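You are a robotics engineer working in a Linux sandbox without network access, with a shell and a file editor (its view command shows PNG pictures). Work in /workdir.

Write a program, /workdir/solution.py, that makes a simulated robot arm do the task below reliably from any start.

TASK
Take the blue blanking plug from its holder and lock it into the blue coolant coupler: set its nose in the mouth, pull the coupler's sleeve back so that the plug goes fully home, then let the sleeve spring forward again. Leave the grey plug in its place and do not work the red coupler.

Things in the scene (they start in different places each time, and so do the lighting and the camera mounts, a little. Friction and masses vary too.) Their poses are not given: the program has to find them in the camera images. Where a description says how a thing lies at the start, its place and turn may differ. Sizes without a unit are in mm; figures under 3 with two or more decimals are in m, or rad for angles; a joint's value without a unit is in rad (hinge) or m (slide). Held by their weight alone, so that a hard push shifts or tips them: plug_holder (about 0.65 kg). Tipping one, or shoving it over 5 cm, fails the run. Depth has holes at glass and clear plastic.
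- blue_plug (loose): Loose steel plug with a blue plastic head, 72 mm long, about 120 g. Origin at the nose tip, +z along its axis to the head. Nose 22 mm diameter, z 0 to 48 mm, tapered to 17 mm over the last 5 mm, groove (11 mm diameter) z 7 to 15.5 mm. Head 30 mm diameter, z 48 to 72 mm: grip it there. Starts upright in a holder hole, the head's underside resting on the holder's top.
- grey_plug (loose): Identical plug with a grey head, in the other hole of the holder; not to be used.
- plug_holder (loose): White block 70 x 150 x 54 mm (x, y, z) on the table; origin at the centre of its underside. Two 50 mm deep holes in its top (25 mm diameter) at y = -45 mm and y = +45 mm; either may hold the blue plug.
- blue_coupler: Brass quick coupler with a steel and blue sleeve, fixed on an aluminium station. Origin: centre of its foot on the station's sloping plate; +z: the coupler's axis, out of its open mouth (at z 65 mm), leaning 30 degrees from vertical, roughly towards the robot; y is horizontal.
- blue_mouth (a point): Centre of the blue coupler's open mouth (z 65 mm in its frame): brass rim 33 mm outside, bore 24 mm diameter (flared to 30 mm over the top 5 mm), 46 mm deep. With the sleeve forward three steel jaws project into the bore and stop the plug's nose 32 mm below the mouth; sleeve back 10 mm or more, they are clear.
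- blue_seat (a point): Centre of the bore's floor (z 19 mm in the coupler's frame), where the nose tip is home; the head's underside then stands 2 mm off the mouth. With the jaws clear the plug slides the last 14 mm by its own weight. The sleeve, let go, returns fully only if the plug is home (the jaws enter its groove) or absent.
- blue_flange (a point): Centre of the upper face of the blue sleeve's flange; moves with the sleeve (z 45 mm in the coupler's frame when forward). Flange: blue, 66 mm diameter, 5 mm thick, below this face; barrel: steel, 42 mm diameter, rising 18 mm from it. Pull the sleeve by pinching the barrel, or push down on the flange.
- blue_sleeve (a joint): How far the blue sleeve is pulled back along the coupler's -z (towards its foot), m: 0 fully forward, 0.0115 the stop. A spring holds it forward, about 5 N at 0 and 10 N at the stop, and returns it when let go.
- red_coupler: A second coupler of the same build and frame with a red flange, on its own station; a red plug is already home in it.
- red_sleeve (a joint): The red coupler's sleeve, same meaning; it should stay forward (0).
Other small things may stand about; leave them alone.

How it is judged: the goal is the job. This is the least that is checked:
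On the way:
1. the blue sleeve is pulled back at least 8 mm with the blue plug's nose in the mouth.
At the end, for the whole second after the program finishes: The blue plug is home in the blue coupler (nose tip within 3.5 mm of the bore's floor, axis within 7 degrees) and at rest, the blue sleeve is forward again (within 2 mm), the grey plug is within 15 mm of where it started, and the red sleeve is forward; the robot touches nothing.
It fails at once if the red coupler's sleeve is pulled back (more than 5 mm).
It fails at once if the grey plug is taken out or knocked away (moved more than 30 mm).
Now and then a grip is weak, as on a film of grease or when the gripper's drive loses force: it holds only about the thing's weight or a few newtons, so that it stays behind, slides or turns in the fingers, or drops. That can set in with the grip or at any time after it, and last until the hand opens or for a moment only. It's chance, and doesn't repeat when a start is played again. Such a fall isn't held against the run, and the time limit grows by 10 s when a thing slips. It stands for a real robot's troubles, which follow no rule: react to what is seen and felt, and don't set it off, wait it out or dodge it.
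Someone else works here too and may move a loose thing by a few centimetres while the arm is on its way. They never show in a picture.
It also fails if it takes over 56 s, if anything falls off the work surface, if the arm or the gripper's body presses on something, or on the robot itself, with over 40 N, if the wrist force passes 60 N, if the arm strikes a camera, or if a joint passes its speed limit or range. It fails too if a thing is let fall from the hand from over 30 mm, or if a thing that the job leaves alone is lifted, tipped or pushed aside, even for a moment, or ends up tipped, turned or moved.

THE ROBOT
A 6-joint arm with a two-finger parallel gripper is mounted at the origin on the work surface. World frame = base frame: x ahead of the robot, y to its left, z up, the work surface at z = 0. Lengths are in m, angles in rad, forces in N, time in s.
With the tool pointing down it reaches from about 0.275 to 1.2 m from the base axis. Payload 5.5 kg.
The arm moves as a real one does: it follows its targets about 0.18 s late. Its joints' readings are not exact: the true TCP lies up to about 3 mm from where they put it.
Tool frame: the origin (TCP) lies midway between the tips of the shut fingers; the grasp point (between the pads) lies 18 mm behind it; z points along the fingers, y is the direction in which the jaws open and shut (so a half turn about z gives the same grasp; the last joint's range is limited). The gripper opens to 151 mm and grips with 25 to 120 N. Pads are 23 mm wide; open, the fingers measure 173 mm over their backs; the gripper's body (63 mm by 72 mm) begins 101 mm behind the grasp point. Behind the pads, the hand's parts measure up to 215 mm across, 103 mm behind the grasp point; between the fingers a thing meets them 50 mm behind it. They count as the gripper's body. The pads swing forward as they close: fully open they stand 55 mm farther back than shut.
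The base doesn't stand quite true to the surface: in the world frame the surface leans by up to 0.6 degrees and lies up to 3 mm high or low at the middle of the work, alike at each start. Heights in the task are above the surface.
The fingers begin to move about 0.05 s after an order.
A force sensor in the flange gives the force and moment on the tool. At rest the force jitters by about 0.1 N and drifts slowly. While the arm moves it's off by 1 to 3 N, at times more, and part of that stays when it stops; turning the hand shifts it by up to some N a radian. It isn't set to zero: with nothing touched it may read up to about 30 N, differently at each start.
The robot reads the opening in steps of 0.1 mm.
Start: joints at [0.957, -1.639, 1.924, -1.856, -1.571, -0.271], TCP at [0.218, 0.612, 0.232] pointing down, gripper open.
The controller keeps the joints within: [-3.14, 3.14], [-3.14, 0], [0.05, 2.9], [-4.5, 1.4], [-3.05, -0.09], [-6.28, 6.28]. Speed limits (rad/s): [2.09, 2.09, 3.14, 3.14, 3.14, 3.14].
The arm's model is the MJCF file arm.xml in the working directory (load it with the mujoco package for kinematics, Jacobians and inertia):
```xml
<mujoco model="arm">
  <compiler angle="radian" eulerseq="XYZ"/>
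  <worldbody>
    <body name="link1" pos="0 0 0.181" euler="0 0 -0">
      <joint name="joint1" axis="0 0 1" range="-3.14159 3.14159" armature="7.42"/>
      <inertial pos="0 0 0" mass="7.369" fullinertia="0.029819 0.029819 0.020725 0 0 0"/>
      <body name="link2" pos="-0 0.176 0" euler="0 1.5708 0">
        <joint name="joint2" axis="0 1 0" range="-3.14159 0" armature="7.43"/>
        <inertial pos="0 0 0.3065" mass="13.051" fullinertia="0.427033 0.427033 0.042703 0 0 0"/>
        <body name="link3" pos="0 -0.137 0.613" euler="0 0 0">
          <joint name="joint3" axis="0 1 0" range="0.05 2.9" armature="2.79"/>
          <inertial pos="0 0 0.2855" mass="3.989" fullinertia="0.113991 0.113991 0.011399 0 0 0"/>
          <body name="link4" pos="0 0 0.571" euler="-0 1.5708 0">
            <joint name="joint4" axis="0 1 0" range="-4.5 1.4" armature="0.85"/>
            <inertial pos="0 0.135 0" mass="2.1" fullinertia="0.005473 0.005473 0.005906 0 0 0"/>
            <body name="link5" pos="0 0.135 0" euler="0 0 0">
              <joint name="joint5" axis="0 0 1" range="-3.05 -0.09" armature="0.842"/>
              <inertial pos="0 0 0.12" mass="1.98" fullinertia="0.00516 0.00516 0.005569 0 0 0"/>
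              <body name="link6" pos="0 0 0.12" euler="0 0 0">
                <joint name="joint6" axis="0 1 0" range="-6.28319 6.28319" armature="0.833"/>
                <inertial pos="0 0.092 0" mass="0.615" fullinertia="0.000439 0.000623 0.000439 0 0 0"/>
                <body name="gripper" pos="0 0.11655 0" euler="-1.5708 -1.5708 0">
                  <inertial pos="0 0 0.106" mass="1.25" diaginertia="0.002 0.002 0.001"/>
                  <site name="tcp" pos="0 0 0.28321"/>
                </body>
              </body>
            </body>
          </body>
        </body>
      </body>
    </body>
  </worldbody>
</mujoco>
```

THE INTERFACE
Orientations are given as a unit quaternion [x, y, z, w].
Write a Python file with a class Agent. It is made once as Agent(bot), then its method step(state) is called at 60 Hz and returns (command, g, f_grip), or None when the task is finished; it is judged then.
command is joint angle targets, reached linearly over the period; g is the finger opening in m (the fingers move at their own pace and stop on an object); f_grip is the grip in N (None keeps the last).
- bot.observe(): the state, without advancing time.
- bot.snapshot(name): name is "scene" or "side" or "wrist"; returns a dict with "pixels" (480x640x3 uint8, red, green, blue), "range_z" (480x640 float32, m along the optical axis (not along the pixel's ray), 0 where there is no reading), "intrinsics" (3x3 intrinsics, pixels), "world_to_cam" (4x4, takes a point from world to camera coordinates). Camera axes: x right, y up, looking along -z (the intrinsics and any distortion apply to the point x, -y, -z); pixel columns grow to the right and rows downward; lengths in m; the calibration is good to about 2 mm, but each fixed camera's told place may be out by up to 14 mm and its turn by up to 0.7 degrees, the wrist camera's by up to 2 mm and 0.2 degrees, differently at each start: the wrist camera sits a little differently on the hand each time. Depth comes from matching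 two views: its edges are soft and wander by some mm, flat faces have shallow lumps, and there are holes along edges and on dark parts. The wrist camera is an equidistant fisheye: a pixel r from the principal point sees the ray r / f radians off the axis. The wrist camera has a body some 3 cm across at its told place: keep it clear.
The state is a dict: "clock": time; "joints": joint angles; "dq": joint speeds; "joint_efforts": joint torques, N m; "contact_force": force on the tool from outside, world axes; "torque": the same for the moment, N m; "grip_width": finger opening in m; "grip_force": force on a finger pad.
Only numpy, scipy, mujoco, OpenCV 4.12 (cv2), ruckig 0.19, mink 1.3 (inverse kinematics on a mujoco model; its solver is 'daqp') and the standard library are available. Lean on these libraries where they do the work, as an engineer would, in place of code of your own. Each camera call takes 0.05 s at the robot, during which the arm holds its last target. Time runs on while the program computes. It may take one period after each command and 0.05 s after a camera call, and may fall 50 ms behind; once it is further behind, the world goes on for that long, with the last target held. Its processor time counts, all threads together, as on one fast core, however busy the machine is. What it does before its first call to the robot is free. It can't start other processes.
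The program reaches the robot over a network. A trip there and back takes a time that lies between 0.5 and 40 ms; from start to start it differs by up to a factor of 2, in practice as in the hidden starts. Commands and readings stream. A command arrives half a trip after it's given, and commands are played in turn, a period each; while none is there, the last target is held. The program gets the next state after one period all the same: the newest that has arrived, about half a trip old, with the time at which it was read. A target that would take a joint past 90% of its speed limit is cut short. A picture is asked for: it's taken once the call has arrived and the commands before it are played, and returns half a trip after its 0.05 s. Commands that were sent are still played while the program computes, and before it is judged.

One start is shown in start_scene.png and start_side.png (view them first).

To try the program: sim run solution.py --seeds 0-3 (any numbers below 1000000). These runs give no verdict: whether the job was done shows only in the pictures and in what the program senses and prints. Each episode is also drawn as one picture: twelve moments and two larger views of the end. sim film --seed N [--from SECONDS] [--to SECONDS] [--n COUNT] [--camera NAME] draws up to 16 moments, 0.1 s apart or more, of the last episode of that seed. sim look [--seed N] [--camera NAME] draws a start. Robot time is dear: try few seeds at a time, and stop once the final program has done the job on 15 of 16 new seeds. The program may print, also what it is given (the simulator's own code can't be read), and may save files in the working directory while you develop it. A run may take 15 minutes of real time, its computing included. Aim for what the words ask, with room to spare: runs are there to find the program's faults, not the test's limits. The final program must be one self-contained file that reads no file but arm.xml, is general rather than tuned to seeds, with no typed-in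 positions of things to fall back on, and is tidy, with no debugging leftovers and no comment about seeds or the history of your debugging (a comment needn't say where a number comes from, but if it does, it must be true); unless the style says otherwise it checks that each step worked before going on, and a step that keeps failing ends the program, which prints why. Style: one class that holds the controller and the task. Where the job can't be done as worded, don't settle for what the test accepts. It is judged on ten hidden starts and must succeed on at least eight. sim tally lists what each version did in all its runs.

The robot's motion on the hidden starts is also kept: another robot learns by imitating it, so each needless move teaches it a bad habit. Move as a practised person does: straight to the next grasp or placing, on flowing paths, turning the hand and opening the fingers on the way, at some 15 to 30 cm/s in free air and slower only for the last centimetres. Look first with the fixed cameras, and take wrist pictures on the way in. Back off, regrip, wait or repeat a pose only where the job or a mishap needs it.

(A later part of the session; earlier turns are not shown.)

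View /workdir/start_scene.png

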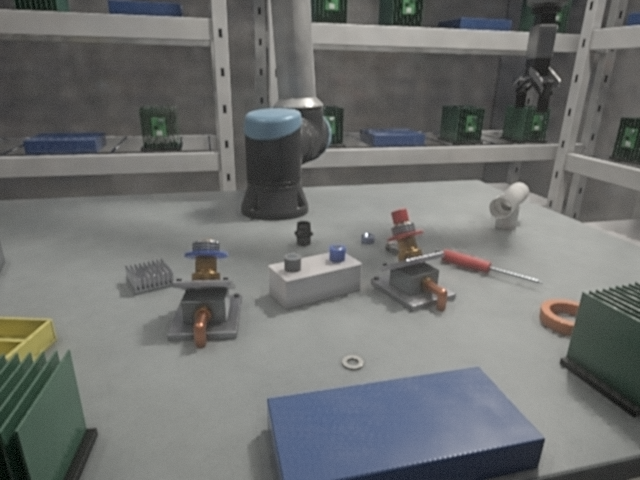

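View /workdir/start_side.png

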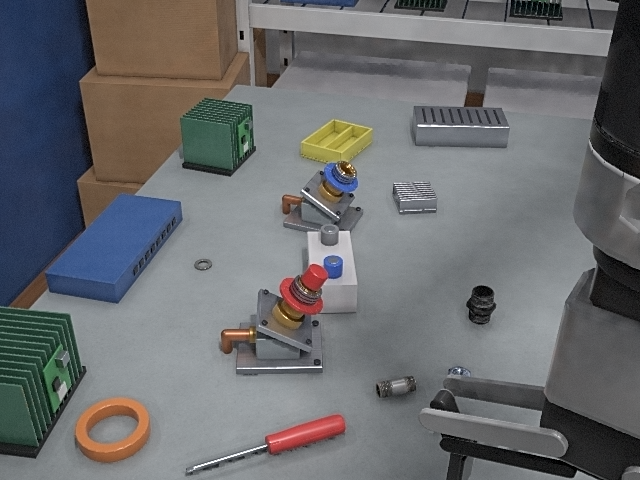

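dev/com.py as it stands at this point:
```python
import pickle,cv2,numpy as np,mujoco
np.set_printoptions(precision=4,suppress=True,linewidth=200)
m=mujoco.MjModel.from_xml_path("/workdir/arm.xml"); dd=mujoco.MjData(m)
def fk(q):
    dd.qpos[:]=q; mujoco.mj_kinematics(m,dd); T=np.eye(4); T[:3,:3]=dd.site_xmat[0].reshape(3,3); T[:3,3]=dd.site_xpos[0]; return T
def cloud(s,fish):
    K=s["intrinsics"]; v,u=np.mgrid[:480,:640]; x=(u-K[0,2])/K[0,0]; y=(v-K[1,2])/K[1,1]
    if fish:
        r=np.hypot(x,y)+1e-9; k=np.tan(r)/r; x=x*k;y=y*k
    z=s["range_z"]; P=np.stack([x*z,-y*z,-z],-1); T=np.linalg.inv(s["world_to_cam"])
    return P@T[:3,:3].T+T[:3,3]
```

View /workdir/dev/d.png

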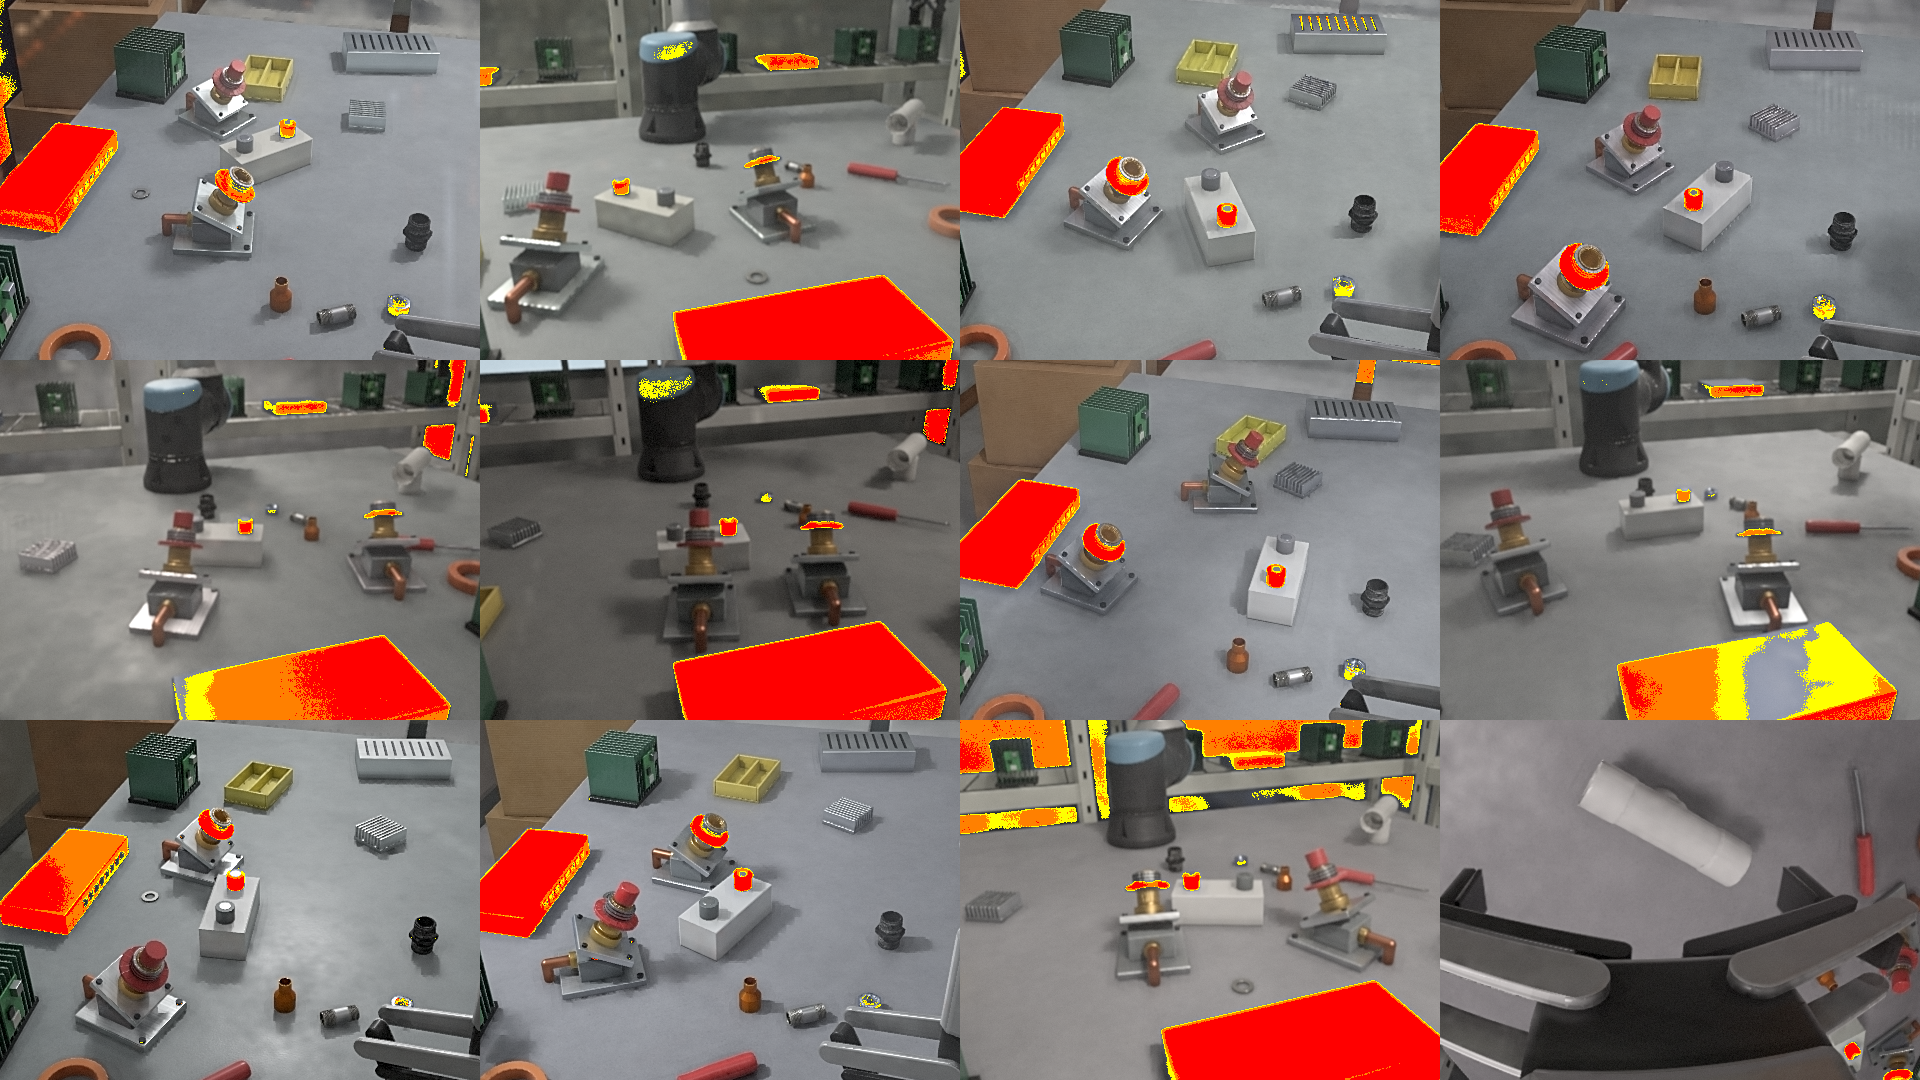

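```bash
cd /workdir; cat > solution.py <<'E'
"""Lock the blue blanking plug into the blue coolant coupler.

The plug and the coupler are found by fitting their turned profiles to the depth pictures.
The task is a generator that is resumed once per control period. It lays out the hand's path
as overlapping jerk-limited strokes, so that corners and corrections blend into one motion.

A pose of the plug is (centre of its head, axis from nose to head); a pose of the coupler is
(centre of its mouth, axis out of the mouth). Lengths are in m unless marked otherwise.
"""
from collections import deque
from types import SimpleNamespace

import cv2
import mink
import mujoco
import numpy as np
import ruckig
from scipy.spatial.transform import Rotation

DT = 1 / 60
UP = np.array([0.0, 0.0, 1.0])
HAND_DOWN = np.diag([1.0, -1.0, -1.0])

# The things.
HEAD_RADIUS = 0.015
NOSE_REACH = 0.060          # centre of the head to the nose tip
HEAD_IN_HOLDER = 0.066      # height of the head's centre above the surface
HOLE_DEPTH = 0.050
LEAN = np.radians(30)       # of the coupler's axis
FLANGE_DEPTH = 0.020        # this and the next two: below the mouth
JAW_DEPTH = 0.032
SEAT_DEPTH = 0.046
SLEEVE_TRAVEL = 0.0115

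# The hand.
LINK = 0.080                # radius on which the pads swing
OPENING = 0.052             # passes the head and the barrel, and lands on the flange
GRIP = 30.0                 # N
GRIP_DEPTH = 0.008          # TCP beyond the centre of the head
MAX_YAW = 4.7               # keeps the last joint within its range

# The motion.
FAST, NEAR, SLOW, PRESS = 0.27, 0.13, 0.04, 0.022   # m/s
TURN = 1.4                  # rad/s
RAMP = 0.32                 # s for a stroke to reach its speed
BUMP = 10.0                 # N that count as running into something
TRIES = 4


def unit(v):
    return v / np.linalg.norm(v, axis=-1, keepdims=True)


def angle(a, b):
    return np.arccos(np.clip(a @ b, -1, 1))


def basis(axis):
    """Rotation matrix whose third column is the axis."""
    x = unit(np.cross(np.eye(3)[np.argmin(abs(axis))], axis))
    return np.column_stack([x, np.cross(axis, x), axis])


def frame(x, z):
    """Rotation matrix with third column z and first column as near x as can be."""
    y = unit(np.cross(z, x))
    return np.column_stack([np.cross(y, z), y, z])


def turned_solid(outline, blue, blob_size, spacing):
    """A solid of revolution from its outline: (radius, height) corners in mm, the outside
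    on the left. `blue` lists its blue edges, `blob_size` bounds their apparent width."""
    corners = np.array(outline) * 1e-3
    start, edge = corners[:-1], np.diff(corners, axis=0)
    normal = unit(np.column_stack([-edge[:, 1], edge[:, 0]]))
    is_blue = np.isin(np.arange(len(edge)), blue)
    samples = []
    for p, e, n, b in zip(start, edge, normal, is_blue):
        rings = round(np.linalg.norm(e) / spacing)
        for r, z in p + np.outer((np.arange(rings) + 0.5) / max(rings, 1), e):
            for t in np.linspace(0, 2 * np.pi, round(2 * np.pi * r / spacing), endpoint=False):
                c, s = np.cos(t), np.sin(t)
                samples.append([r * c, r * s, z, n[0] * c, n[0] * s, n[1], b])
    samples = np.array(samples)
    return SimpleNamespace(start=start, edge=edge, normal=normal, is_blue=is_blue,
                           blob_size=blob_size, points=samples[:, :3], normals=samples[:, 3:6],
                           blue_points=samples[:, 6] > 0)


PLUG = turned_solid([(0, 12), (14.5, 12), (14.5, -12), (11, -12), (11, -44.5), (5.5, -44.5),
                     (5.5, -53), (11, -53), (11, -55), (8.5, -60), (0, -60)],
                    blue=[0, 1, 2], blob_size=(0.012, 0.048), spacing=0.004)
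# The last edge is the station's plate; the one before it is about where the brass body lies.
COUPLER = turned_solid([(12, -30), (12, -5), (15, 0), (16.5, 0), (21, -2), (21, -20), (33, -20),
                        (33, -25), (17, -25), (17, -65), (42, -65)],
                       blue=[5, 6, 7], blob_size=(0.030, 0.085), spacing=0.006)


class Agent:
    def __init__(self, bot):
        cv2.setNumThreads(1)
        self.bot = bot
        self.model = mujoco.MjModel.from_xml_path("arm.xml")
        self.commanded = mink.Configuration(self.model)
        self.measured = mink.Configuration(self.model)
        self.tcp_task = mink.FrameTask("tcp", "site", position_cost=1.0, orientation_cost=1.0)
        self.limits = [mink.ConfigurationLimit(self.model)]
        self.state = None
        self.forces = deque(maxlen=12)
        self.strokes = []
        self.goal = None            # where the strokes end: x, y, z, tilt x, tilt y, yaw
        self.opening = None
        self.rays = {}
        self.camera_in_hand = None
        self.plug = None            # pose in the world
        self.held = None            # pose of the plug in the tool frame
        self.coupler = None
        self.camera_side = None     # +1 or -1: on which side of the coupler the camera rides
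        self.obstacles = None       # points of the scene
        self.task = self.run()

    # ------------------------------------------------------------------ controller

    def step(self, state):
        self.state = state
        self.measured.update(state["joints"])
        self.forces.append(state["contact_force"])
        try:
            next(self.task)
        except StopIteration:
            return None
        except RuntimeError as reason:
            self.say(f"giving up: {reason}")
            return None
        for stroke in self.strokes:
            stroke.time += DT
        self.strokes = [s for s in self.strokes if s.time < s.profile.duration]
        position, rotation = self.to_pose(self.target())
        self.tcp_task.set_target(
            mink.SE3.from_rotation_and_translation(mink.SO3.from_matrix(rotation), position))
        for _ in range(2):
            speeds = mink.solve_ik(self.commanded, [self.tcp_task], DT, "daqp", damping=1e-6,
                                   limits=self.limits)
            self.commanded.integrate_inplace(speeds, DT)
        return self.commanded.q.copy(), self.opening, GRIP

    def say(self, text):
        print(f"{self.state['clock']:5.2f} s  {text}")

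    def hand(self):
        """Measured position and rotation of the TCP."""
        pose = self.measured.get_transform_frame_to_world("tcp", "site").as_matrix()
        return pose[:3, 3], pose[:3, :3]

    def force(self, periods=2):
        return np.mean(list(self.forces)[-periods:], axis=0)

    @staticmethod
    def to_pose(coordinates):
        turn = Rotation.from_rotvec([*coordinates[3:5], 0]) * Rotation.from_rotvec(UP * coordinates[5])
        return coordinates[:3].copy(), turn.as_matrix() @ HAND_DOWN

    def to_coordinates(self, position, rotation):
        """Position, tilt and yaw, with the yaw taken the short way round where it can be."""
        tilt = np.cross(-UP, rotation[:, 2])
        tilt /= np.sinc(angle(-UP, rotation[:, 2]) / np.pi)
        x = Rotation.from_rotvec(-tilt).apply(rotation[:, 0])
        yaws = np.arctan2(x[1], x[0]) + 2 * np.pi * np.arange(-1, 2)
        yaws = yaws[abs(yaws) < MAX_YAW]
        present = 0.0 if self.goal is None else self.goal[5]
        return np.array([*position, *tilt[:2], yaws[np.argmin(abs(yaws - present))]])

    def target(self):
        """The present point of the path: the goal less what the strokes have still to go."""
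        return self.goal - sum(s.rate * (s.length - s.profile.at_time(s.time)[0][0])
                               for s in self.strokes)

    def move(self, position, rotation, speed):
        """Add a straight stroke from the last goal to a new one; it starts at once."""
        goal = self.to_coordinates(position, rotation)
        change, self.goal = goal - self.goal, goal
        length = max(np.linalg.norm(change[:3]) / speed, np.linalg.norm(change[3:]) / TURN, 1e-4)
        request = ruckig.InputParameter(1)
        request.target_position = [length]
        request.max_velocity = [1.0]
        request.max_acceleration = [1.5 / RAMP]
        request.max_jerk = [4.5 / RAMP ** 2]
        profile = ruckig.Trajectory(1)
        ruckig.Ruckig(1).calculate(request, profile)
        self.strokes.append(SimpleNamespace(profile=profile, time=0.0, length=length,
                                            rate=change / length))

    def shift(self, offset, speed):
        position, rotation = self.to_pose(self.goal)
        self.move(position + offset, rotation, speed)

    def halt(self):
        self.goal, self.strokes = self.target(), []

    def recoil(self, offset):
        """Stop on a contact. The arm lags, so the target is taken back behind where it is."""
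        position, rotation = self.hand()
        self.goal, self.strokes = self.to_coordinates(position + offset, rotation), []

    def time_left(self):
        return max((s.profile.duration - s.time for s in self.strokes), default=0.0)

    def arrived(self, tolerance):
        return self.time_left() < 0.15 and np.linalg.norm(self.hand()[0] - self.goal[:3]) < tolerance

    def wait(self, done, fault=lambda: False, timeout=6.0):
        """Let the motion run until done(); False if fault() or the timeout comes first."""
        deadline = self.state["clock"] + timeout
        while not fault() and self.state["clock"] < deadline:
            if done():
                return True
            yield
        return False

    def until(self, time_left, fault=lambda: False):
        return self.wait(lambda: self.time_left() <= time_left, fault)

    def pause(self, seconds):
        return self.wait(lambda: False, timeout=seconds)

    # ------------------------------------------------------------------ perception

    def look(self, camera):
        """Take a picture and turn it into world points with masks."""
        shot = self.bot.snapshot(camera)
        pose, depth = np.linalg.inv(shot["world_to_cam"]), shot["range_z"]
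        view = SimpleNamespace(fisheye=camera == "wrist", intrinsics=shot["intrinsics"], depth=depth,
                               origin=pose[:3, 3], rotation=pose[:3, :3] * [1, -1, -1], hand=None)
        view.noise = 0.001 if view.fisheye else 0.003
        if camera not in self.rays:
            self.rays[camera] = self.pixel_rays(view)
        local = cv2.multiply(self.rays[camera], cv2.merge([depth] * 3))
        view.points = cv2.transform(local, np.column_stack([view.rotation, view.origin]))
        kernel = np.ones((3, 3), np.uint8)
        jump = cv2.dilate(depth, kernel) - cv2.erode(np.where(depth > 0, depth, np.inf), kernel)
        view.sound = (depth > 0) & (jump < 0.010 * (1 + 2 * depth ** 2))

        sample = shot["pixels"][::12, ::12].reshape(-1, 3) + 6.0
        white = np.median(sample / sample.mean(axis=1, keepdims=True), axis=0).astype(np.float32)
        red, green, blue = ((c + np.float32(6)) / w for c, w in zip(cv2.split(shot["pixels"]), white))
        view.blue = np.maximum(red, green) < 0.85 * blue

        if view.fisheye:
            hand = pose @ np.linalg.inv(self.camera_in_hand)
            view.hand = hand[:3, 3], hand[:3, :3]
        else:
            self.level(view)
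        return view

    @staticmethod
    def pixel_rays(view):
        """Each pixel's point at unit depth: x right, y down, z ahead."""
        rows, columns = np.indices(view.depth.shape)
        k = view.intrinsics
        x, y = (columns - k[0, 2]) / k[0, 0], (rows - k[1, 2]) / k[1, 1]
        if view.fisheye:
            off_axis = np.hypot(x, y) + 1e-9
            stretch = np.tan(off_axis) / off_axis
            x, y = x * stretch, y * stretch
        return np.dstack([x, y, np.ones_like(x)]).astype(np.float32)

    @staticmethod
    def project(view, points):
        """Row, column and depth of world points, and whether they are in the picture."""
        local = (points - view.origin) @ view.rotation
        xy = local[..., :2] / np.maximum(local[..., 2:], 1e-3)
        if view.fisheye:
            radius = np.linalg.norm(xy, axis=-1, keepdims=True) + 1e-9
            xy = xy * np.arctan(radius) / radius
        pixel = np.rint(xy * np.diag(view.intrinsics)[:2] + view.intrinsics[:2, 2]).astype(int)
        clipped = np.clip(pixel, 0, np.array(view.depth.shape[::-1]) - 1)
        return clipped[..., 1], clipped[..., 0], local[..., 2], (pixel == clipped).all(axis=-1)

    @staticmethod
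    def level(view):
        """Correct a fixed camera's told height and tilt so that the work surface is z = 0."""
        points = view.points[::6, ::6][view.sound[::6, ::6]].astype(float)
        points = points[np.linalg.norm(points, axis=1) < 1.0]
        plan = np.column_stack([points[:, :2] - view.origin[:2], np.ones(len(points))])
        plane = np.zeros(3)
        for band in (0.04, 0.015, 0.008, 0.005):
            flat = abs(points[:, 2] - plan @ plane) < band
            plane = np.linalg.lstsq(plan[flat], points[flat, 2], rcond=None)[0]
        turn = Rotation.from_rotvec([-plane[1], plane[0], 0]).as_matrix()
        origin = view.origin - plane[2] * UP
        view.points = cv2.transform(view.points, np.column_stack([turn, origin - turn @ view.origin]))
        view.origin, view.rotation = origin, turn @ view.rotation

    def not_hand(self, view, points):
        """Mask of the points that are not on the robot's own fingers or links."""
        if view.hand is None:
            return np.ones(len(points), bool)
        width = self.state["grip_width"]
        x, y, z = ((points - view.hand[0]) @ view.hand[1]).T
        finger = (abs(y) > width / 2 - 0.003) & (abs(y) < width / 2 + 0.018) & (abs(x) < 0.017)
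        links = (abs(y) > width / 2 - 0.003) & (abs(y) < width / 2 + 0.040) & (abs(x) < 0.030)
        z = z + self.swing(width)
        return ~(finger & (z < 0.004) | links & (z < -0.035) | (z < -0.085) & (abs(x) < 0.05) & (abs(y) < 0.12))

    def scene_points(self, view):
        """Thinned-out points of whatever stands on the work surface, and of the surface."""
        points = view.points[::3, ::3][view.sound[::3, ::3]]
        points = points[(points[:, 2] > -0.02) & (points[:, 2] < 0.2)]
        return points[self.not_hand(view, points)]

    @staticmethod
    def blue_blobs(view, solid):
        """Centres of the blue patches within reach that could be the solid's blue part."""
        _, labels, stats, _ = cv2.connectedComponentsWithStats((view.blue & view.sound).view(np.uint8))
        centres = []
        for label in 1 + np.argsort(-stats[1:, cv2.CC_STAT_AREA])[:25]:
            left, top, width, height, area = stats[label]
            if not 25 < area < 12000:
                continue
            window = np.s_[top:top + height, left:left + width]
            points = view.points[window][labels[window] == label].astype(float)
            centre = np.median(points, axis=0)
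            size = 2 * np.percentile(np.linalg.norm(points - centre, axis=1), 80)
            if (solid.blob_size[0] < size < solid.blob_size[1] and -0.01 < centre[2] < 0.25
                    and 0.2 < np.linalg.norm(centre[:2]) < 1.2):
                centres.append(centre)
        return centres

    def agreement(self, view, solid, centre, axes):
        """For each axis: the share of the solid's near side that the picture bears out, less
        the share that it refutes by showing something farther off. Hidden parts count nil."""
        frames = np.array([basis(axis).T for axis in axes])
        points = centre + solid.points @ frames
        weight = np.maximum(solid.normals @ frames @ unit(view.origin - centre), 0)
        row, column, depth, inside = self.project(view, points)
        seen = view.depth[row, column]
        match = abs(seen - depth) < 3 * view.noise
        colour = np.where(solid.blue_points & ~view.blue[row, column], 0.5, 1.0)
        vote = (match * colour - (seen - depth > 6 * view.noise)) * inside
        return (vote * weight).sum(axis=1) / weight.sum(axis=1)

    def fit(self, view, solid, centre, axis, stiffness=0.0):
        """Move the solid onto the depth points near it (robust ICP against the surfaces that
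        face the camera). `stiffness` ties the axis to its first guess. Returns score, pose."""
        outline = centre + solid.points @ basis(axis).T
        row, column, _, _ = self.project(view, outline)
        margin = int(0.012 * view.intrinsics[0, 0] / np.linalg.norm(centre - view.origin))
        window = np.s_[max(row.min() - margin, 0):row.max() + margin,
                       max(column.min() - margin, 0):column.max() + margin]
        points, blue = view.points[window][view.sound[window]], view.blue[window][view.sound[window]]
        near = np.linalg.norm(points - outline.mean(axis=0), axis=1) < 0.062
        near[near] = self.not_hand(view, points[near])
        stride = near.sum() // 900 + 1
        points, blue = points[near][::stride].astype(float), blue[near][::stride]
        if len(points) < 40:
            return -1.0, (centre, axis)
        sight, guess = unit(view.origin - points), axis
        wrong_colour = blue[:, None] & ~solid.is_blue
        for scale in np.geomspace(0.006, view.noise, 14):
            arm = points - centre
            height = arm @ axis
            radial = arm - np.outer(height, axis)
            radius = np.linalg.norm(radial, axis=1) + 1e-9
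            radial /= radius[:, None]
            dr, dz = radius[:, None] - solid.start[:, 0], height[:, None] - solid.start[:, 1]
            along = np.clip((dr * solid.edge[:, 0] + dz * solid.edge[:, 1]) / (solid.edge ** 2).sum(1), 0, 1)
            dr, dz = dr - along * solid.edge[:, 0], dz - along * solid.edge[:, 1]
            facing = np.column_stack([(radial * sight).sum(1), sight @ axis]) @ solid.normal.T
            distance = np.sqrt(dr ** 2 + dz ** 2) + 1e-9
            cost = distance + 1.0 * (facing < -0.05) + 0.008 * wrong_colour
            nearest = np.arange(len(points)), cost.argmin(axis=1)
            distance = distance[nearest]
            away = (radial * dr[nearest][:, None] + np.outer(dz[nearest], axis)) / distance[:, None]
            weight = 1 / (1 + (cost[nearest] / scale / (1 + 0.5 * blue)) ** 2) ** 2
            jacobian = np.hstack([away, np.cross(arm, away)])
            matrix = (jacobian.T * weight) @ jacobian + np.diag([0.3] * 3 + [1e-4 + stiffness] * 3)
            pull = (jacobian.T * weight) @ distance + np.r_[0, 0, 0, stiffness * np.cross(axis, guess)]
            change = np.linalg.solve(matrix, pull)
            centre, axis = centre + change[:3], unit(axis + np.cross(change[3:], axis))
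        return self.agreement(view, solid, centre, [axis])[0], (centre, axis)

    def see_coupler(self, view):
        """Score and pose of the coupler, or None. A known pose is the first guess."""
        if self.coupler is not None:
            mouth, axis = self.coupler
            if not self.project(view, mouth)[3]:
                return None
            guesses = [self.coupler] + [(blob + FLANGE_DEPTH * axis, axis)
                                        for blob in self.blue_blobs(view, COUPLER)
                                        if np.linalg.norm(blob - mouth) < 0.07]
        else:
            guesses = []
            for blob in self.blue_blobs(view, COUPLER):
                axis = np.cos(LEAN) * UP - np.sin(LEAN) * unit(blob * [1, 1, 0])
                guesses.append((blob + FLANGE_DEPTH * axis, axis))
        best = None
        for guess in guesses:
            score, pose = self.fit(view, COUPLER, *guess)
            if abs(angle(pose[1], UP) - LEAN) < 0.04 + 30 * view.noise and score > (best[0] if best else 0.3):
                best = score, pose
                if score > 0.45:
                    break
        return best

    def see_plug(self, view, near=None, axis=None):
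        """Score and pose of the plug, or None; optionally only near a point and about an axis."""
        best = None
        for blob in self.blue_blobs(view, PLUG):
            if near is not None and np.linalg.norm(blob - near) > 0.09:
                continue
            centre = blob + 0.011 * unit(blob - view.origin)
            if axis is None:
                axes = np.array([[np.cos(e) * np.cos(h), np.cos(e) * np.sin(h), np.sin(e)]
                                 for e in (0.07, 0.5, 1.0) for h in np.arange(0, 6.28, 0.314 * (1 + e))])
                ranked = axes[np.argsort(-self.agreement(view, PLUG, centre, axes))]
                fits = [self.fit(view, PLUG, centre, a) for a in (*ranked[:2], UP)]
            else:
                fits = [self.fit(view, PLUG, centre, axis, stiffness=0.05)]
            for score, pose in fits:
                if score > (best[0] if best else 0.25):
                    best = score, pose
        return best

    def see_held_plug(self, view):
        """Update the plug's pose in the fingers, in which it can slide and turn."""
        position, rotation = view.hand
        centre, axis = position + rotation @ self.held[0], rotation @ self.held[1]
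        score, pose = self.fit(view, PLUG, centre, axis)
        if score < 0.6:
            score, pose = max((score, pose), self.see_plug(view, near=centre) or (score, pose),
                              key=lambda found: found[0])
        centre, axis = (pose[0] - position) @ rotation, pose[1] @ rotation
        if score < 0.3 or abs(centre[1]) > 0.006 or np.linalg.norm(centre) > 0.04:
            return False
        self.held = centre, axis
        return True

    def update_coupler(self, view):
        found = self.see_coupler(view)
        if found:
            mouth, axis = found[1]
            self.coupler = mouth, np.cos(LEAN) * UP + np.sin(LEAN) * unit(axis * [1, 1, 0])
        return bool(found)

    def sleeve_offset(self, view):
        """How far the flange stands behind its forward place, or None if it is not seen."""
        mouth, axis = self.coupler
        arm = view.points[view.blue & view.sound] - mouth
        height = arm @ axis
        radius = np.linalg.norm(arm - np.outer(height, axis), axis=1)
        face = height[(radius > 0.024) & (radius < 0.031) & (abs(height + FLANGE_DEPTH) < 0.02)]
        return -np.median(face) - FLANGE_DEPTH if len(face) > 30 else None

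    def nose_depth(self):
        """How far the nose is down the coupler's bore, or None if the plug is not in it."""
        (centre, plug_axis), (mouth, axis) = self.plug, self.coupler
        depth = NOSE_REACH - (centre - mouth) @ axis
        inside = (np.linalg.norm(np.cross(centre - mouth, axis)) < 0.010
                  and angle(plug_axis, axis) < 0.3 and depth > 0.008)
        return depth if inside else None

    # ------------------------------------------------------------------ planning

    @staticmethod
    def swing(width):
        """How far the fingertips stand behind the TCP at an opening."""
        return LINK - np.sqrt(LINK ** 2 - min(width / 2, LINK) ** 2)

    @staticmethod
    def clearance(points, position, rotation, opening):
        """Gap between the points and the hand, as three boxes swept in along the fingers."""
        local = (points - position) @ rotation
        local[:, :2] = abs(local[:, :2])
        boxes = np.array([[0.0115, opening / 2 + 0.011, -0.0015],
                          [0.023, opening / 2 + 0.032, -0.042],
                          [0.040, 0.045, -0.119]])
        gaps = np.linalg.norm(np.maximum(local[:, None] - boxes, 0), axis=2).min(axis=1)
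        return np.partition(gaps, 3)[3] if len(gaps) > 3 else np.inf

    def others(self):
        """The obstacle points that do not belong to the plug."""
        centre, axis = self.plug
        arm = self.obstacles - centre
        spine = np.outer(np.clip(arm @ axis, -NOSE_REACH + 0.01, 0.006), axis)
        return self.obstacles[np.linalg.norm(arm - spine, axis=1) > HEAD_RADIUS + 0.005]

    def sideways(self):
        """Tool x for carrying the plug with one pad under it, so that its weight cannot turn it."""
        return self.camera_side * unit(np.cross(self.coupler[1], UP))

    def plan_grasp(self, check=True):
        """Position, rotation and opening for taking the head: as nearly along the plug as the
        surroundings allow, with the camera on the side to which the nose points."""
        centre, axis = self.plug
        if angle(axis, UP) < 0.15:
            axis = UP
        start = frame(self.sideways() if axis[2] > 0.7 else -UP, -axis)
        options = []
        for roll in np.radians(np.arange(-180, 180, 15)):
            for lean in np.radians([0, 30, 45, 60, 75, 90]):
                rotation = start @ Rotation.from_euler("ZY", [roll, -lean]).as_matrix()
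                tilt = angle(rotation[:, 2], -UP)
                if tilt < np.radians(48):
                    cost = lean + 0.8 * tilt + 0.4 * min(abs(roll), abs(abs(roll) - np.pi) + (axis[2] > 0.7) * 3)
                    options += [(cost + 100 * (GRIP_DEPTH - depth) + 20 * (OPENING - opening),
                                 centre + depth * rotation[:, 2], rotation, opening)
                                for depth in (GRIP_DEPTH, 0.004, 0.001) for opening in (OPENING, 0.040)]
        options.sort(key=lambda option: option[0])
        if options and not check:
            return options[0][1:]
        points = self.others()
        points = points[np.linalg.norm(points[:, :2] - centre[:2], axis=1) < 0.04 + 0.8 * points[:, 2]]
        best, best_cost = None, np.inf
        for cost, *grasp in options:
            if cost >= best_cost:
                break
            gap = self.clearance(points, *grasp)
            cost += 400 * max(0.0035 - gap, 0)
            if gap > 0.001 and cost < best_cost:
                best, best_cost = grasp, cost
        if best is None:
            raise RuntimeError("there is no room for the fingers round the plug's head")
        return best

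    def insertion_pose(self, depth):
        """Hand pose that puts the held plug on the coupler's axis, its nose `depth` in the bore."""
        (mouth, axis), (centre, plug_axis) = self.coupler, self.held
        if abs(plug_axis[0]) < 0.45:
            rotation = frame(self.sideways(), -axis)
        else:       # held askew: roll about the axis to where the hand is most upright
            rotation = frame(-np.sign(plug_axis[0]) * UP, -axis)
        rotation = rotation @ frame(np.cross([0, 1, 0], -plug_axis), -plug_axis).T
        return mouth + (NOSE_REACH - depth) * axis - rotation @ centre, rotation

    def safe_height(self, start, end, radius, slope=0.0):
        """Lowest height at which to leave `start` for `end`, climbing at the slope."""
        points = self.others()
        way = (end - start)[:2]
        length = np.linalg.norm(way) + 1e-9
        along = np.clip((points[:, :2] - start[:2]) @ way / length, 0, length)
        beside = np.linalg.norm(points[:, :2] - start[:2] - np.outer(along, way / length), axis=1)
        heights = (points[:, 2] - slope * np.maximum(along - radius, 0))[beside < radius]
        return (np.partition(heights, -3)[-3] if len(heights) > 3 else 0.0) + 0.015

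    # ------------------------------------------------------------------ the task

    def run(self):
        self.commanded.update(self.state["joints"])
        self.goal = self.to_coordinates(*self.hand())
        self.opening = self.state["grip_width"]
        self.survey()
        for _ in range(TRIES):
            if self.nose_depth() is None:
                if not ((yield from self.pick()) and (yield from self.insert())):
                    yield from self.find_plug()
                    continue
            if (yield from self.lock()):
                return
        raise RuntimeError(f"the plug is not locked after {TRIES} tries")

    def survey(self):
        """Find the plug and the coupler with the fixed cameras."""
        hand = self.measured.get_transform_frame_to_world("tcp", "site").as_matrix()
        self.camera_in_hand = np.linalg.inv(self.bot.snapshot("wrist")["world_to_cam"] @ hand)
        plugs, couplers, points = [], [], []
        for camera in ("side", "scene"):
            view = self.look(camera)
            points.append(self.scene_points(view))
            couplers.append(self.see_coupler(view))
            for blob in self.blue_blobs(view, PLUG):
                score, pose = self.fit(view, PLUG, blob + 0.011 * unit(blob - view.origin), UP, stiffness=10)
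                if abs(pose[0][2] - HEAD_IN_HOLDER) < 0.012 and score > 0.15:
                    plugs.append((score, pose))
        self.obstacles = np.vstack(points)
        self.plug = self.merge(plugs, "the blue plug")
        self.coupler = self.merge(list(filter(None, couplers)), "the blue coupler")
        left = np.cross(self.coupler[1], UP)
        self.camera_side = 1 if (self.coupler[0] - self.plug[0]) @ left > 0 else -1
        self.say(f"plug at {self.plug[0].round(3)}, mouth at {self.coupler[0].round(3)}")

    @staticmethod
    def merge(sightings, name):
        """Mean of the sightings that agree with the best one."""
        if not sightings:
            raise RuntimeError(f"neither fixed camera shows {name}")
        best = max(sightings, key=lambda found: found[0])[1]
        centre, axis = np.mean([pose for _, pose in sightings
                                if np.linalg.norm(pose[0] - best[0]) < 0.045], axis=0)
        return centre, unit(axis)

    def bump_guard(self):
        """A fault test that is true once the force has changed by more than BUMP."""
        bias = self.force(12)
        return lambda: np.linalg.norm(self.force() - bias) > BUMP

    def dropped(self):
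        return self.state["grip_width"] < 0.017

    def pick(self):
        """Go to the plug, looking on the way in, and grip its head."""
        position, rotation, self.opening = self.plan_grasp(check=False)
        here = self.goal[:3].copy()
        if np.linalg.norm((position - here)[:2]) > 0.03:
            height = max(self.safe_height(here, position, 0.06) + 0.015, position[2] + 0.09)
            if here[2] < height - 0.01:
                self.shift((height - here[2]) * UP, FAST)
                yield from self.until(RAMP)
            self.move(position + rotation[:, 2] * (height - position[2]) / rotation[2, 2], rotation, FAST)
            yield from self.until(RAMP + 0.05)
        for _ in range(TRIES + 1):
            view = self.look("wrist")
            found = self.see_plug(view, self.plug[0], UP if self.plug[1][2] > 0.98 else None)
            if found is None:
                self.say("the plug is not where it was")
                return False
            self.plug, self.obstacles = found[1], self.scene_points(view)
            position, rotation, self.opening = self.plan_grasp()
            hover = position - 0.045 * rotation[:, 2]
            aimed_at, aimed = self.to_pose(self.goal)
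            if (np.linalg.norm(hover - aimed_at) < 0.007
                    and Rotation.from_matrix(aimed.T @ rotation).magnitude() < 0.15):
                break
            self.move(hover, rotation, FAST * 0.7)
            yield
            self.update_coupler(view)
            yield from self.until(RAMP - 0.05)
        else:
            self.say("the plug does not keep still")
            return False

        self.move(hover, rotation, NEAR)
        self.move(position, rotation, 0.075)
        bumped = self.bump_guard()
        if not (yield from self.wait(lambda: self.arrived(0.003), bumped)):
            self.say("the fingers ran into something")
            self.recoil(-0.01 * rotation[:, 2])
            return False
        self.opening = 0.0
        yield from self.wait(lambda: self.state["grip_force"] > 0.7 * GRIP, self.dropped, timeout=0.5)
        if not 0.024 < self.state["grip_width"] < 0.034:
            self.say(f"the fingers closed to {self.state['grip_width'] * 1e3:.0f} mm, not on the head")
            return False
        self.held = (self.plug[0] - position) @ rotation, self.plug[1] @ rotation
        self.say("plug gripped")
        return True

    def insert(self):
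        """Carry the plug to the coupler and let it go with its nose just above the jaws."""
        start, rotation = self.to_pose(self.goal)
        nose = self.plug[0] - NOSE_REACH * self.plug[1]
        hang = max(start[2] - nose[2], 0.015)
        entry, _ = self.insertion_pose(-0.04)
        top = max(entry[2], self.safe_height(nose, self.coupler[0] + 0.04 * self.coupler[1], 0.04) + hang)
        clear = max(self.safe_height(p, entry, 0.04, slope=0.7) + hang for p in (start, nose))
        clear = np.clip(clear, start[2] + HOLE_DEPTH + 0.02, top - 0.005)
        self.shift((top - start[2]) * UP, FAST * 0.8)
        if not (yield from self.wait(lambda: self.target()[2] > clear, self.dropped)):
            return self.lost()
        self.move(*self.insertion_pose(-0.04), FAST * 0.8)

        for _ in range(TRIES):
            if not (yield from self.line_up()):
                return self.lost()
            axis = self.coupler[1]
            self.move(*self.insertion_pose(-0.008), NEAR * 0.7)
            yield from self.until(RAMP - 0.04, self.dropped)
            self.move(*self.insertion_pose(JAW_DEPTH - 0.003), SLOW)
            if (yield from self.feed(axis)):
                self.opening = OPENING
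                self.say("plug set in the mouth")
                self.plug = self.coupler[0] + (NOSE_REACH - JAW_DEPTH) * axis, axis
                return True
            if self.dropped():
                return self.lost()
            self.say("the nose met the rim; backing off to look again")
            self.shift(0.03 * axis, NEAR)
        raise RuntimeError("the plug will not go into the mouth")

    def lost(self):
        self.say("the plug slipped out of the fingers")
        self.halt()
        return False

    def line_up(self):
        """Near the coupler, see the mouth and the held plug in one picture and correct the aim."""
        for _ in range(TRIES + 1):
            if not (yield from self.until(RAMP - 0.1, self.dropped)):
                return False
            view = self.look("wrist")
            plug_seen, coupler_seen = self.see_held_plug(view), self.update_coupler(view)
            if not (plug_seen and coupler_seen):
                yield from self.pause(0.15)
                continue
            aimed_at, aimed = self.to_pose(self.goal)
            position, rotation = self.insertion_pose(-0.04)
            miss = np.linalg.norm(np.cross(position - aimed_at, self.coupler[1]))
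            if miss < 0.012 and Rotation.from_matrix(aimed.T @ rotation).magnitude() < 0.15:
                return True
            self.move(position, rotation, NEAR)
        if plug_seen:
            raise RuntimeError("the wrist camera gives no steady fix on the coupler's mouth")
        return False

    def feed(self, axis):
        """Follow the stroke into the bore, giving way sideways. True if the nose is well in."""
        bias = self.force(12)
        while not self.arrived(0.003):
            if self.dropped():
                return False
            force = self.force() - bias
            side = force - (force @ axis) * axis
            size = np.linalg.norm(side)
            if force @ axis > BUMP or size > 2 * BUMP:
                position, rotation = self.hand()
                nose = position + rotation @ (self.held[0] - NOSE_REACH * self.held[1])
                self.recoil(0.003 * axis)
                return (self.coupler[0] - nose) @ axis > JAW_DEPTH / 2
            if size > 3.0:
                self.goal[:3] += 3e-4 * DT * side * (1 - 3.0 / size)
            yield
        return True

    def sleeve_pose(self, pushed):
        """Hand pose along the coupler's axis with the fingertips `pushed` past the flange's face."""
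        mouth, axis = self.coupler
        position = mouth - (FLANGE_DEPTH + pushed + self.swing(OPENING)) * axis
        return position, frame(self.to_pose(self.goal)[1][:, 0], -axis)

    def see_inserted_plug(self, view):
        """Update the plug's pose; returns the depth of its nose in the bore, or None."""
        mouth, axis = self.coupler
        fits = [self.fit(view, PLUG, mouth + (NOSE_REACH - depth) * axis, axis, stiffness=0.05)
                for depth in (JAW_DEPTH, SEAT_DEPTH)]
        found = max(fits, key=lambda found: found[0])
        if found[0] < 0.3:
            found = self.see_plug(view, near=mouth)
        if found is None:
            return None
        self.plug = found[1]
        return self.nose_depth()

    def lock(self):
        """Push the flange back with the fingertips until the plug is home, then let it return."""
        axis = self.coupler[1]
        self.opening = OPENING
        yield from self.wait(lambda: self.state["grip_width"] > 0.034, timeout=1.0)
        aimed_at, aimed = self.to_pose(self.goal)
        position, rotation = self.sleeve_pose(-0.006)
        if angle(aimed[:, 2], -axis) > 0.1 or np.linalg.norm(np.cross(aimed_at - position, axis)) > 0.008:
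            self.move(position + ((aimed_at - position) @ axis) * axis, rotation, NEAR)
            yield from self.until(0.1)
        self.move(position, rotation, NEAR * 0.75)
        bumped = self.bump_guard()
        yield from self.until(RAMP + 0.08, bumped)
        if not bumped() and self.see_inserted_plug(self.look("wrist")) is None:
            self.say("the plug is not in the mouth")
            self.halt()
            yield from self.find_plug()
            return False
        yield from self.until(RAMP - 0.04, bumped)
        if bumped():
            self.say("the fingers ran into something")
            self.recoil(0.01 * axis)
        else:
            yield from self.press(axis)

        self.move(*self.sleeve_pose(-0.08), NEAR)
        yield from self.wait(lambda: self.arrived(0.015))
        view = self.look("wrist")
        depth, sleeve = self.see_inserted_plug(view), self.sleeve_offset(view)
        if depth is None or sleeve is None:
            self.say("the plug is not seen in the coupler")
            yield from self.find_plug()
            return False
        locked = abs(depth - SEAT_DEPTH) < 0.003 and sleeve < 0.002
        self.say(f"{'locked' if locked else 'not locked'}: nose {depth * 1e3:.1f} mm deep, "
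                 f"sleeve {sleeve * 1e3:.1f} mm back")
        return locked

    def press(self, axis):
        """Take the sleeve to its stop and hold it there until the plug is seen to be home."""
        self.move(*self.sleeve_pose(SLEEVE_TRAVEL), PRESS)
        bias, touched = self.force(12), False
        while not self.arrived(0.0015):
            force = (self.force() - bias) @ axis
            if force > 2 * BUMP:
                self.recoil(np.zeros(3))
                break
            if not touched and force > 3.5:
                touched = True
                to_go = (self.hand()[0] - self.goal[:3]) @ axis
                self.shift(np.clip(to_go - SLEEVE_TRAVEL, -0.004, 0.004) * axis, PRESS)
            yield
        for _ in range(8):
            yield from self.pause(0.15)
            depth = self.see_inserted_plug(self.look("wrist"))
            force = (self.force(6) - bias) @ axis
            if depth is not None and depth > SEAT_DEPTH - 0.002:
                self.say(f"sleeve held back with {force:.0f} N, plug home")
                return
            if force < 1.5 * BUMP:
                self.shift(-0.0007 * axis, PRESS)
        self.say(f"sleeve held back with {force:.0f} N, but the plug does not slide home")

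    def find_plug(self):
        """After a mishap: open the hand, draw it clear and look for the plug until it lies still."""
        self.halt()
        self.opening = OPENING
        position, rotation = self.to_pose(self.goal)
        rise = max(self.coupler[0][2] + 0.05 - position[2], 0.0)
        self.shift(rise * rotation[:, 2] / rotation[2, 2], FAST * 0.7)
        yield from self.until(0.0)
        last = None
        for camera in ("wrist", "side", "scene") * 3:
            for _ in range(12):
                view = self.look(camera)
                found = self.see_plug(view)
                if found is None:
                    break
                self.plug = found[1]
                if last is not None and np.linalg.norm(self.plug[0] - last) < 3 * view.noise:
                    self.obstacles = np.vstack([self.obstacles, self.scene_points(view)])
                    self.say(f"plug found at {self.plug[0].round(3)}, axis {self.plug[1].round(2)}")
                    return
                last = self.plug[0]
                yield from self.pause(0.15)
        raise RuntimeError("no camera shows the plug")
E
cat > dev/off.py <<'E'
import sys; sys.path.insert(0,"/workdir"); import os; os.chdir("/workdir")
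from com import *
import solution as S, time
class Bot:
    def __init__(s,d): s.d=d
    def snapshot(s,n): return s.d[n]
def mk(d,st):
    a=S.Agent(Bot(d)); a.state=st; a.measured.update(st["joints"]); return a
def pr(f): return "None" if f is None else "%.2f %s lean %.1f az %.1f"%(f[0],(f[1][0]*1e3).round(1),np.degrees(np.arccos(f[1][1][2])),np.degrees(np.arctan2(-f[1][1][1],-f[1][1][0])))
if __name__=="__main__":
  for i in range(14):
    d=pickle.load(open(f"dev/data/s{i}.pkl","rb")); a=mk(d,d["state"])
    for c in("side","scene"):
        v=a.look(c); print(i,c,"C",pr(a.see_coupler(v)),"| P",[pr(a.fit(v,S.PLUG,b+.011*S.unit(b-v.origin),S.UP,10))[:30] for b in a.blue_blobs(v,S.PLUG)])
    t=time.process_time(); a.survey(); print("   t",time.process_time()-t)
  for i in (3,4):
    d=pickle.load(open(f"dev/data/s{i}.pkl","rb")); a=mk(d,d["state"]); a.survey(); c0=a.coupler
    log,pics=pickle.load(open(f"dev/data/e{i}.pkl","rb"))
    for tag,n,p,st,af in pics:
        if n!="wrist": continue
        a.bot.d={"wrist":p}; a.state=st; t0=time.process_time(); v=a.look("wrist"); t1=time.process_time(); f=a.see_coupler(v); t2=time.process_time(); g=a.see_plug(v,a.plug[0],S.UP); t3=time.process_time(); h=a.see_plug(v); t4=time.process_time()
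        print(tag,"C",pr(f),"| P",pr(g),"| any",pr(h),np.diff([t0,t1,t2,t3,t4]).round(3))
        if tag in("lifting","carry","far","near"):
            a.held=np.array([0,0,-.008]),np.array([0,0,-1.]); print("    held",a.see_held_plug(v),a.held)
E
cd dev; OMP_NUM_THREADS=1 python off.py
```

```text
0 side C 0.65 [530.2 216.  113.7] lean 29.6 az -11.5 | P ['0.41 [534.3 -52.4  63.7] lean ']
0 scene C None | P ['0.39 [534.2 -59.5  65.3] lean ', '0.39 [556.9 198.4 101.3] lean ']
 0.00 s  plug at [ 0.534 -0.056  0.064], mouth at [0.53  0.216 0.114]
   t 0.034642297000000044
1 side C 0.59 [ 604.5 -157.6  116.9] lean 26.8 az 16.6 | P ['0.48 [489.2   8.2  65.2] lean ']
1 scene C None | P ['0.40 [ 633.8 -159.2  101.8] le', '0.33 [493.5   5.8  65.1] lean ']
 0.00 s  plug at [0.491 0.007 0.065], mouth at [ 0.605 -0.158  0.117]
   t 0.03867216499999998
2 side C 0.60 [653.5 134.9 116.1] lean 30.1 az -4.4 | P ['0.54 [550.8  22.3  64.7] lean ']
2 scene C None | P ['0.40 [539.9  13.5  65.8] lean ', '0.41 [665.9 120.8 100.4] lean ']
 0.00 s  plug at [0.545 0.018 0.065], mouth at [0.654 0.135 0.116]
   t 0.03446130700000005
3 side C 0.54 [491.5 -91.2 115.8] lean 29.8 az 4.9 | P ['0.42 [515.7  32.4  64.7] lean ', '0.12 [285.9 186.5   7.2] lean ']
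3 scene C None | P ['0.36 [516.5  24.   65.1] lean ', '0.42 [ 522.8 -101.9  102.5] le']
 0.00 s  plug at [0.516 0.028 0.065], mouth at [ 0.491 -0.091  0.116]
   t 0.036371926000000054
4 side C 0.66 [590.6 253.9 115.6] lean 30.0 az -3.0 | P ['0.50 [499.5  39.1  66.1] lean ', '0.29 [294.9 165.    2.8] lean ', '0.29 [294.6 164.9   2.8] lean ']
4 scene C None | P ['0.41 [493.4  46.6  64.7] lean ', '0.46 [602.9 254.9 104.3] lean ']
 0.00 s  plug at [0.496 0.043 0.065], mouth at [0.591 0.254 0.116]
   t 0.04448141299999997
5 side C 0.61 [553.4 -46.  115.6] lean 29.7 az -6.5 | P ['0.40 [448.1 -77.6  65.4] lean ']
5 scene C None | P ['0.44 [587.3 -54.  101.3] lean ', '0.39 [453.5 -78.8  66.1] lean ']
 0.00 s  plug at [ 0.451 -0.078  0.066], mouth at [ 0.553 -0.046  0.116]
   t 0.03530500599999997
6 side C 0.60 [552.2 228.1 116.1] lean 28.9 az -0.6 | P ['0.44 [548.8  89.2  63.7] lean ']
6 scene C None | P ['0.36 [555.2  76.8  65.4] lean ', '0.41 [581.1 210.9 103.6] lean ', '0.23 [ 905.4 -115.9   28.2] le']
 0.00 s  plug at [0.552 0.083 0.065], mouth at [0.552 0.228 0.116]
   t 0.03954786499999996
7 side C 0.58 [569.4 -83.1 115.1] lean 32.4 az -6.7 | P ['0.46 [505.4   1.6  65.3] lean ']
7 scene C None | P ['0.41 [500.3   1.4  65.4] lean ', '0.41 [588.7 -90.5 103.1] lean ']
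 0.00 s  plug at [0.503 0.001 0.065], mouth at [ 0.569 -0.083  0.115]
   t 0.037070246000000084
8 side C 0.64 [530.5  57.3 115.3] lean 31.2 az 13.0 | P ['0.38 [ 504.3 -174.8   63.7] le', '0.21 [286.8 165.3   2.8] lean ']
8 scene C None | P ['0.33 [ 517.4 -162.7   64.4] le', '0.38 [570.5  69.2 102.2] lean ']
 0.00 s  plug at [ 0.511 -0.169  0.064], mouth at [0.53  0.057 0.115]
   t 0.03249858700000008
9 side C 0.61 [664.9 -95.1 115.9] lean 29.8 az 14.9 | P ['0.50 [569.1 -53.3  64.8] lean ']
9 scene C None | P ['0.37 [672.4 -99.  102.5] lean ', '0.06 [552.5 -53.   65.7] lean ']
 0.00 s  plug at [ 0.569 -0.053  0.065], mouth at [ 0.665 -0.095  0.116]
   t 0.03708656599999993
10 side C 0.57 [672.6 108.1 114.2] lean 30.4 az -3.6 | P ['0.47 [423.3  74.3  64.5] lean ']
10 scene C None | P ['0.35 [696.5  98.7 103.1] lean ', '0.32 [424.5  74.4  64.8] lean ']
 0.00 s  plug at [0.424 0.074 0.065], mouth at [0.673 0.108 0.114]
   t 0.0314311679999999
11 side C 0.59 [622.8 104.1 116.3] lean 27.8 az -9.3 | P ['0.50 [476.9 119.9  63.8] lean ']
11 scene C None | P ['0.40 [628.9  89.6 102. ] lean ', '0.42 [461.  114.2  64.8] lean ']
 0.00 s  plug at [0.469 0.117 0.064], mouth at [0.623 0.104 0.116]
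   t 0.03338128699999987
12 side C 0.62 [635.1 -96.6 116. ] lean 28.8 az -5.4 | P ['0.36 [580.6  15.5  64.8] lean ']
12 scene C None | P ['0.43 [571.1   8.5  65.2] lean ', '0.36 [ 651.2 -107.9  101.7] le']
 0.00 s  plug at [0.576 0.012 0.065], mouth at [ 0.635 -0.097  0.116]
   t 0.03527910700000003
13 side C 0.60 [680.6 -87.9 115.4] lean 30.1 az -1.1 | P ['0.42 [572.8 -55.7  65.1] lean ']
13 scene C None | P ['0.38 [696.8 -87.  102. ] lean ', '0.15 [560.1 -51.   66.8] lean ']
 0.00 s  plug at [ 0.573 -0.056  0.065], mouth at [ 0.681 -0.088  0.115]
   t 0.03076721800000004
 0.00 s  plug at [0.516 0.028 0.065], mouth at [ 0.491 -0.091  0.116]
way1.2 C None | P 0.46 [522.6  19.6  69. ] lean 0.0 az 86.8 | any 0.44 [522.6  19.6  69. ] lean 1.1 az 93.8 [0.006 0.    0.006 0.059]
way0.8 C 0.54 [ 501.4 -104.9  118. ] lean 29.9 az 4.8 | P 0.48 [522.3  18.8  68.5] lean 0.1 az 111.3 | any 0.49 [522.3  18.9  68.5] lean 1.2 az 119.3 [0.002 0.006 0.005 0.016]
way0.4 C 0.60 [ 501.2 -106.4  117.8] lean 30.2 az 3.7 | P 0.50 [521.3  18.5  67.7] lean 0.1 az 69.6 | any 0.48 [521.2  18.5  67.7] lean 1.9 az 63.9 [0.002 0.006 0.005 0.016]
high C 0.58 [ 500.7 -107.1  117.5] lean 30.6 az 2.7 | P None | any None [0.002 0.006 0.005 0.017]
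down C 0.58 [ 500.8 -107.1  117.2] lean 30.5 az 2.9 | P None | any None [0.002 0.006 0.005 0.017]
low C 0.60 [ 500.9 -106.8  117.1] lean 30.3 az 2.5 | P 0.36 [523.4  18.1  66.9] lean 0.1 az -95.5 | any 0.27 [ 513.8 -102.8  108.6] lean 31.8 az 14.3 [0.002 0.007 0.006 0.05 ]
around C 0.60 [ 501.  -106.5  117. ] lean 30.1 az 2.8 | P 0.49 [522.4  17.2  66.6] lean 0.1 az -3.6 | any 0.44 [522.8  17.   66.6] lean 0.8 az -6.4 [0.002 0.007 0.006 0.034]
gripped C 0.61 [ 500.8 -106.3  116.9] lean 30.2 az 2.9 | P 0.38 [523.5  15.1  66.7] lean 0.1 az -0.0 | any 0.33 [524.1  14.6  66.7] lean 0.9 az -17.2 [0.002 0.007 0.006 0.034]
lifting C 0.58 [ 500.7 -106.8  117.4] lean 30.2 az 2.5 | P None | any 0.50 [522.   17.1 164.3] lean 0.8 az -105.7 [0.002 0.007 0.001 0.032]
    held True (array([-0.0014,  0.0008, -0.0077]), array([ 0.0013, -0.0137, -0.9999]))
carry C 0.53 [ 499.9 -107.3  117.5] lean 30.5 az 2.6 | P None | any 0.50 [488.4 -14.1 227.6] lean 10.5 az -12.3 [0.002 0.006 0.001 0.031]
    held True (array([-0.0014,  0.0007, -0.0077]), array([ 0.0004, -0.0158, -0.9999]))
far C 0.47 [ 498.  -107.   117.7] lean 30.4 az 2.9 | P None | any None [0.002 0.006 0.001 0.016]
    held True (array([-0.0014,  0.0005, -0.0077]), array([ 0.006 , -0.0144, -0.9999]))
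near C 0.43 [ 498.2 -106.9  117.2] lean 30.6 az 2.8 | P None | any None [0.002 0.011 0.001 0.032]
    held True (array([-0.0015,  0.0005, -0.0077]), array([ 0.0042, -0.0109, -0.9999]))
 0.00 s  plug at [0.496 0.043 0.065], mouth at [0.591 0.254 0.116]
way1.2 C 0.47 [589.4 263.2 115.7] lean 30.5 az -14.2 | P 0.41 [501.7  47.3  65.9] lean 0.0 az -6.4 | any 0.43 [501.8  47.2  66.3] lean 1.9 az -20.3 [0.015 0.006 0.005 0.016]
way0.8 C 0.40 [589.4 261.7 115.4] lean 30.8 az -15.2 | P 0.50 [501.5  47.1  65.6] lean 0.0 az 17.8 | any 0.34 [502.5  48.2  65.3] lean 19.1 az 79.7 [0.002 0.01  0.005 0.016]
way0.4 C None | P 0.38 [500.   47.8  64.8] lean 0.1 az 41.8 | any 0.26 [499.1  49.2  64.9] lean 1.6 az 47.0 [0.002 0.01  0.005 0.032]
high C 0.41 [589.2 261.3 113.9] lean 30.3 az -18.3 | P None | any None [0.002 0.011 0.006 0.048]
down C 0.33 [588.7 261.2 113.6] lean 29.9 az -16.7 | P None | any None [0.002 0.011 0.005 0.047]
low C None | P None | any None [0.002 0.    0.006 0.078]
around C None | P 0.52 [500.9  46.3  64. ] lean 0.1 az 5.8 | any 0.52 [500.9  46.3  64. ] lean 0.8 az 2.3 [0.002 0.    0.006 0.065]
gripped C None | P 0.49 [502.   45.3  64.1] lean 0.0 az -51.8 | any 0.44 [502.6  45.   64.1] lean 0.4 az -64.0 [0.002 0.    0.006 0.049]
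lifting C 0.31 [588.9 261.4 113.7] lean 29.8 az -17.5 | P None | any 0.52 [501.3  45.7 161.6] lean 0.4 az -39.3 [0.002 0.01  0.001 0.061]
    held True (array([-0.0016,  0.0008, -0.0078]), array([-0.0032, -0.0063, -1.    ]))
carry C 0.51 [589.  261.6 114.7] lean 30.9 az -15.6 | P None | any 0.53 [517.4 153.6 219. ] lean 16.6 az 22.4 [0.002 0.006 0.001 0.016]
    held True (array([-0.0014,  0.0007, -0.0078]), array([ 0.001 , -0.0081, -1.    ]))
far C 0.43 [589.9 262.1 115.8] lean 30.7 az -14.7 | P None | any None [0.002 0.01  0.001 0.016]
    held True (array([-0.0016,  0.0007, -0.0078]), array([ 0.001 , -0.0083, -1.    ]))
near C 0.36 [589.8 262.7 115.4] lean 31.4 az -14.9 | P None | any None [0.002 0.011 0.001 0.017]
    held True (array([-0.0017,  0.0006, -0.0078]), array([-0.0015, -0.0062, -1.    ]))
```

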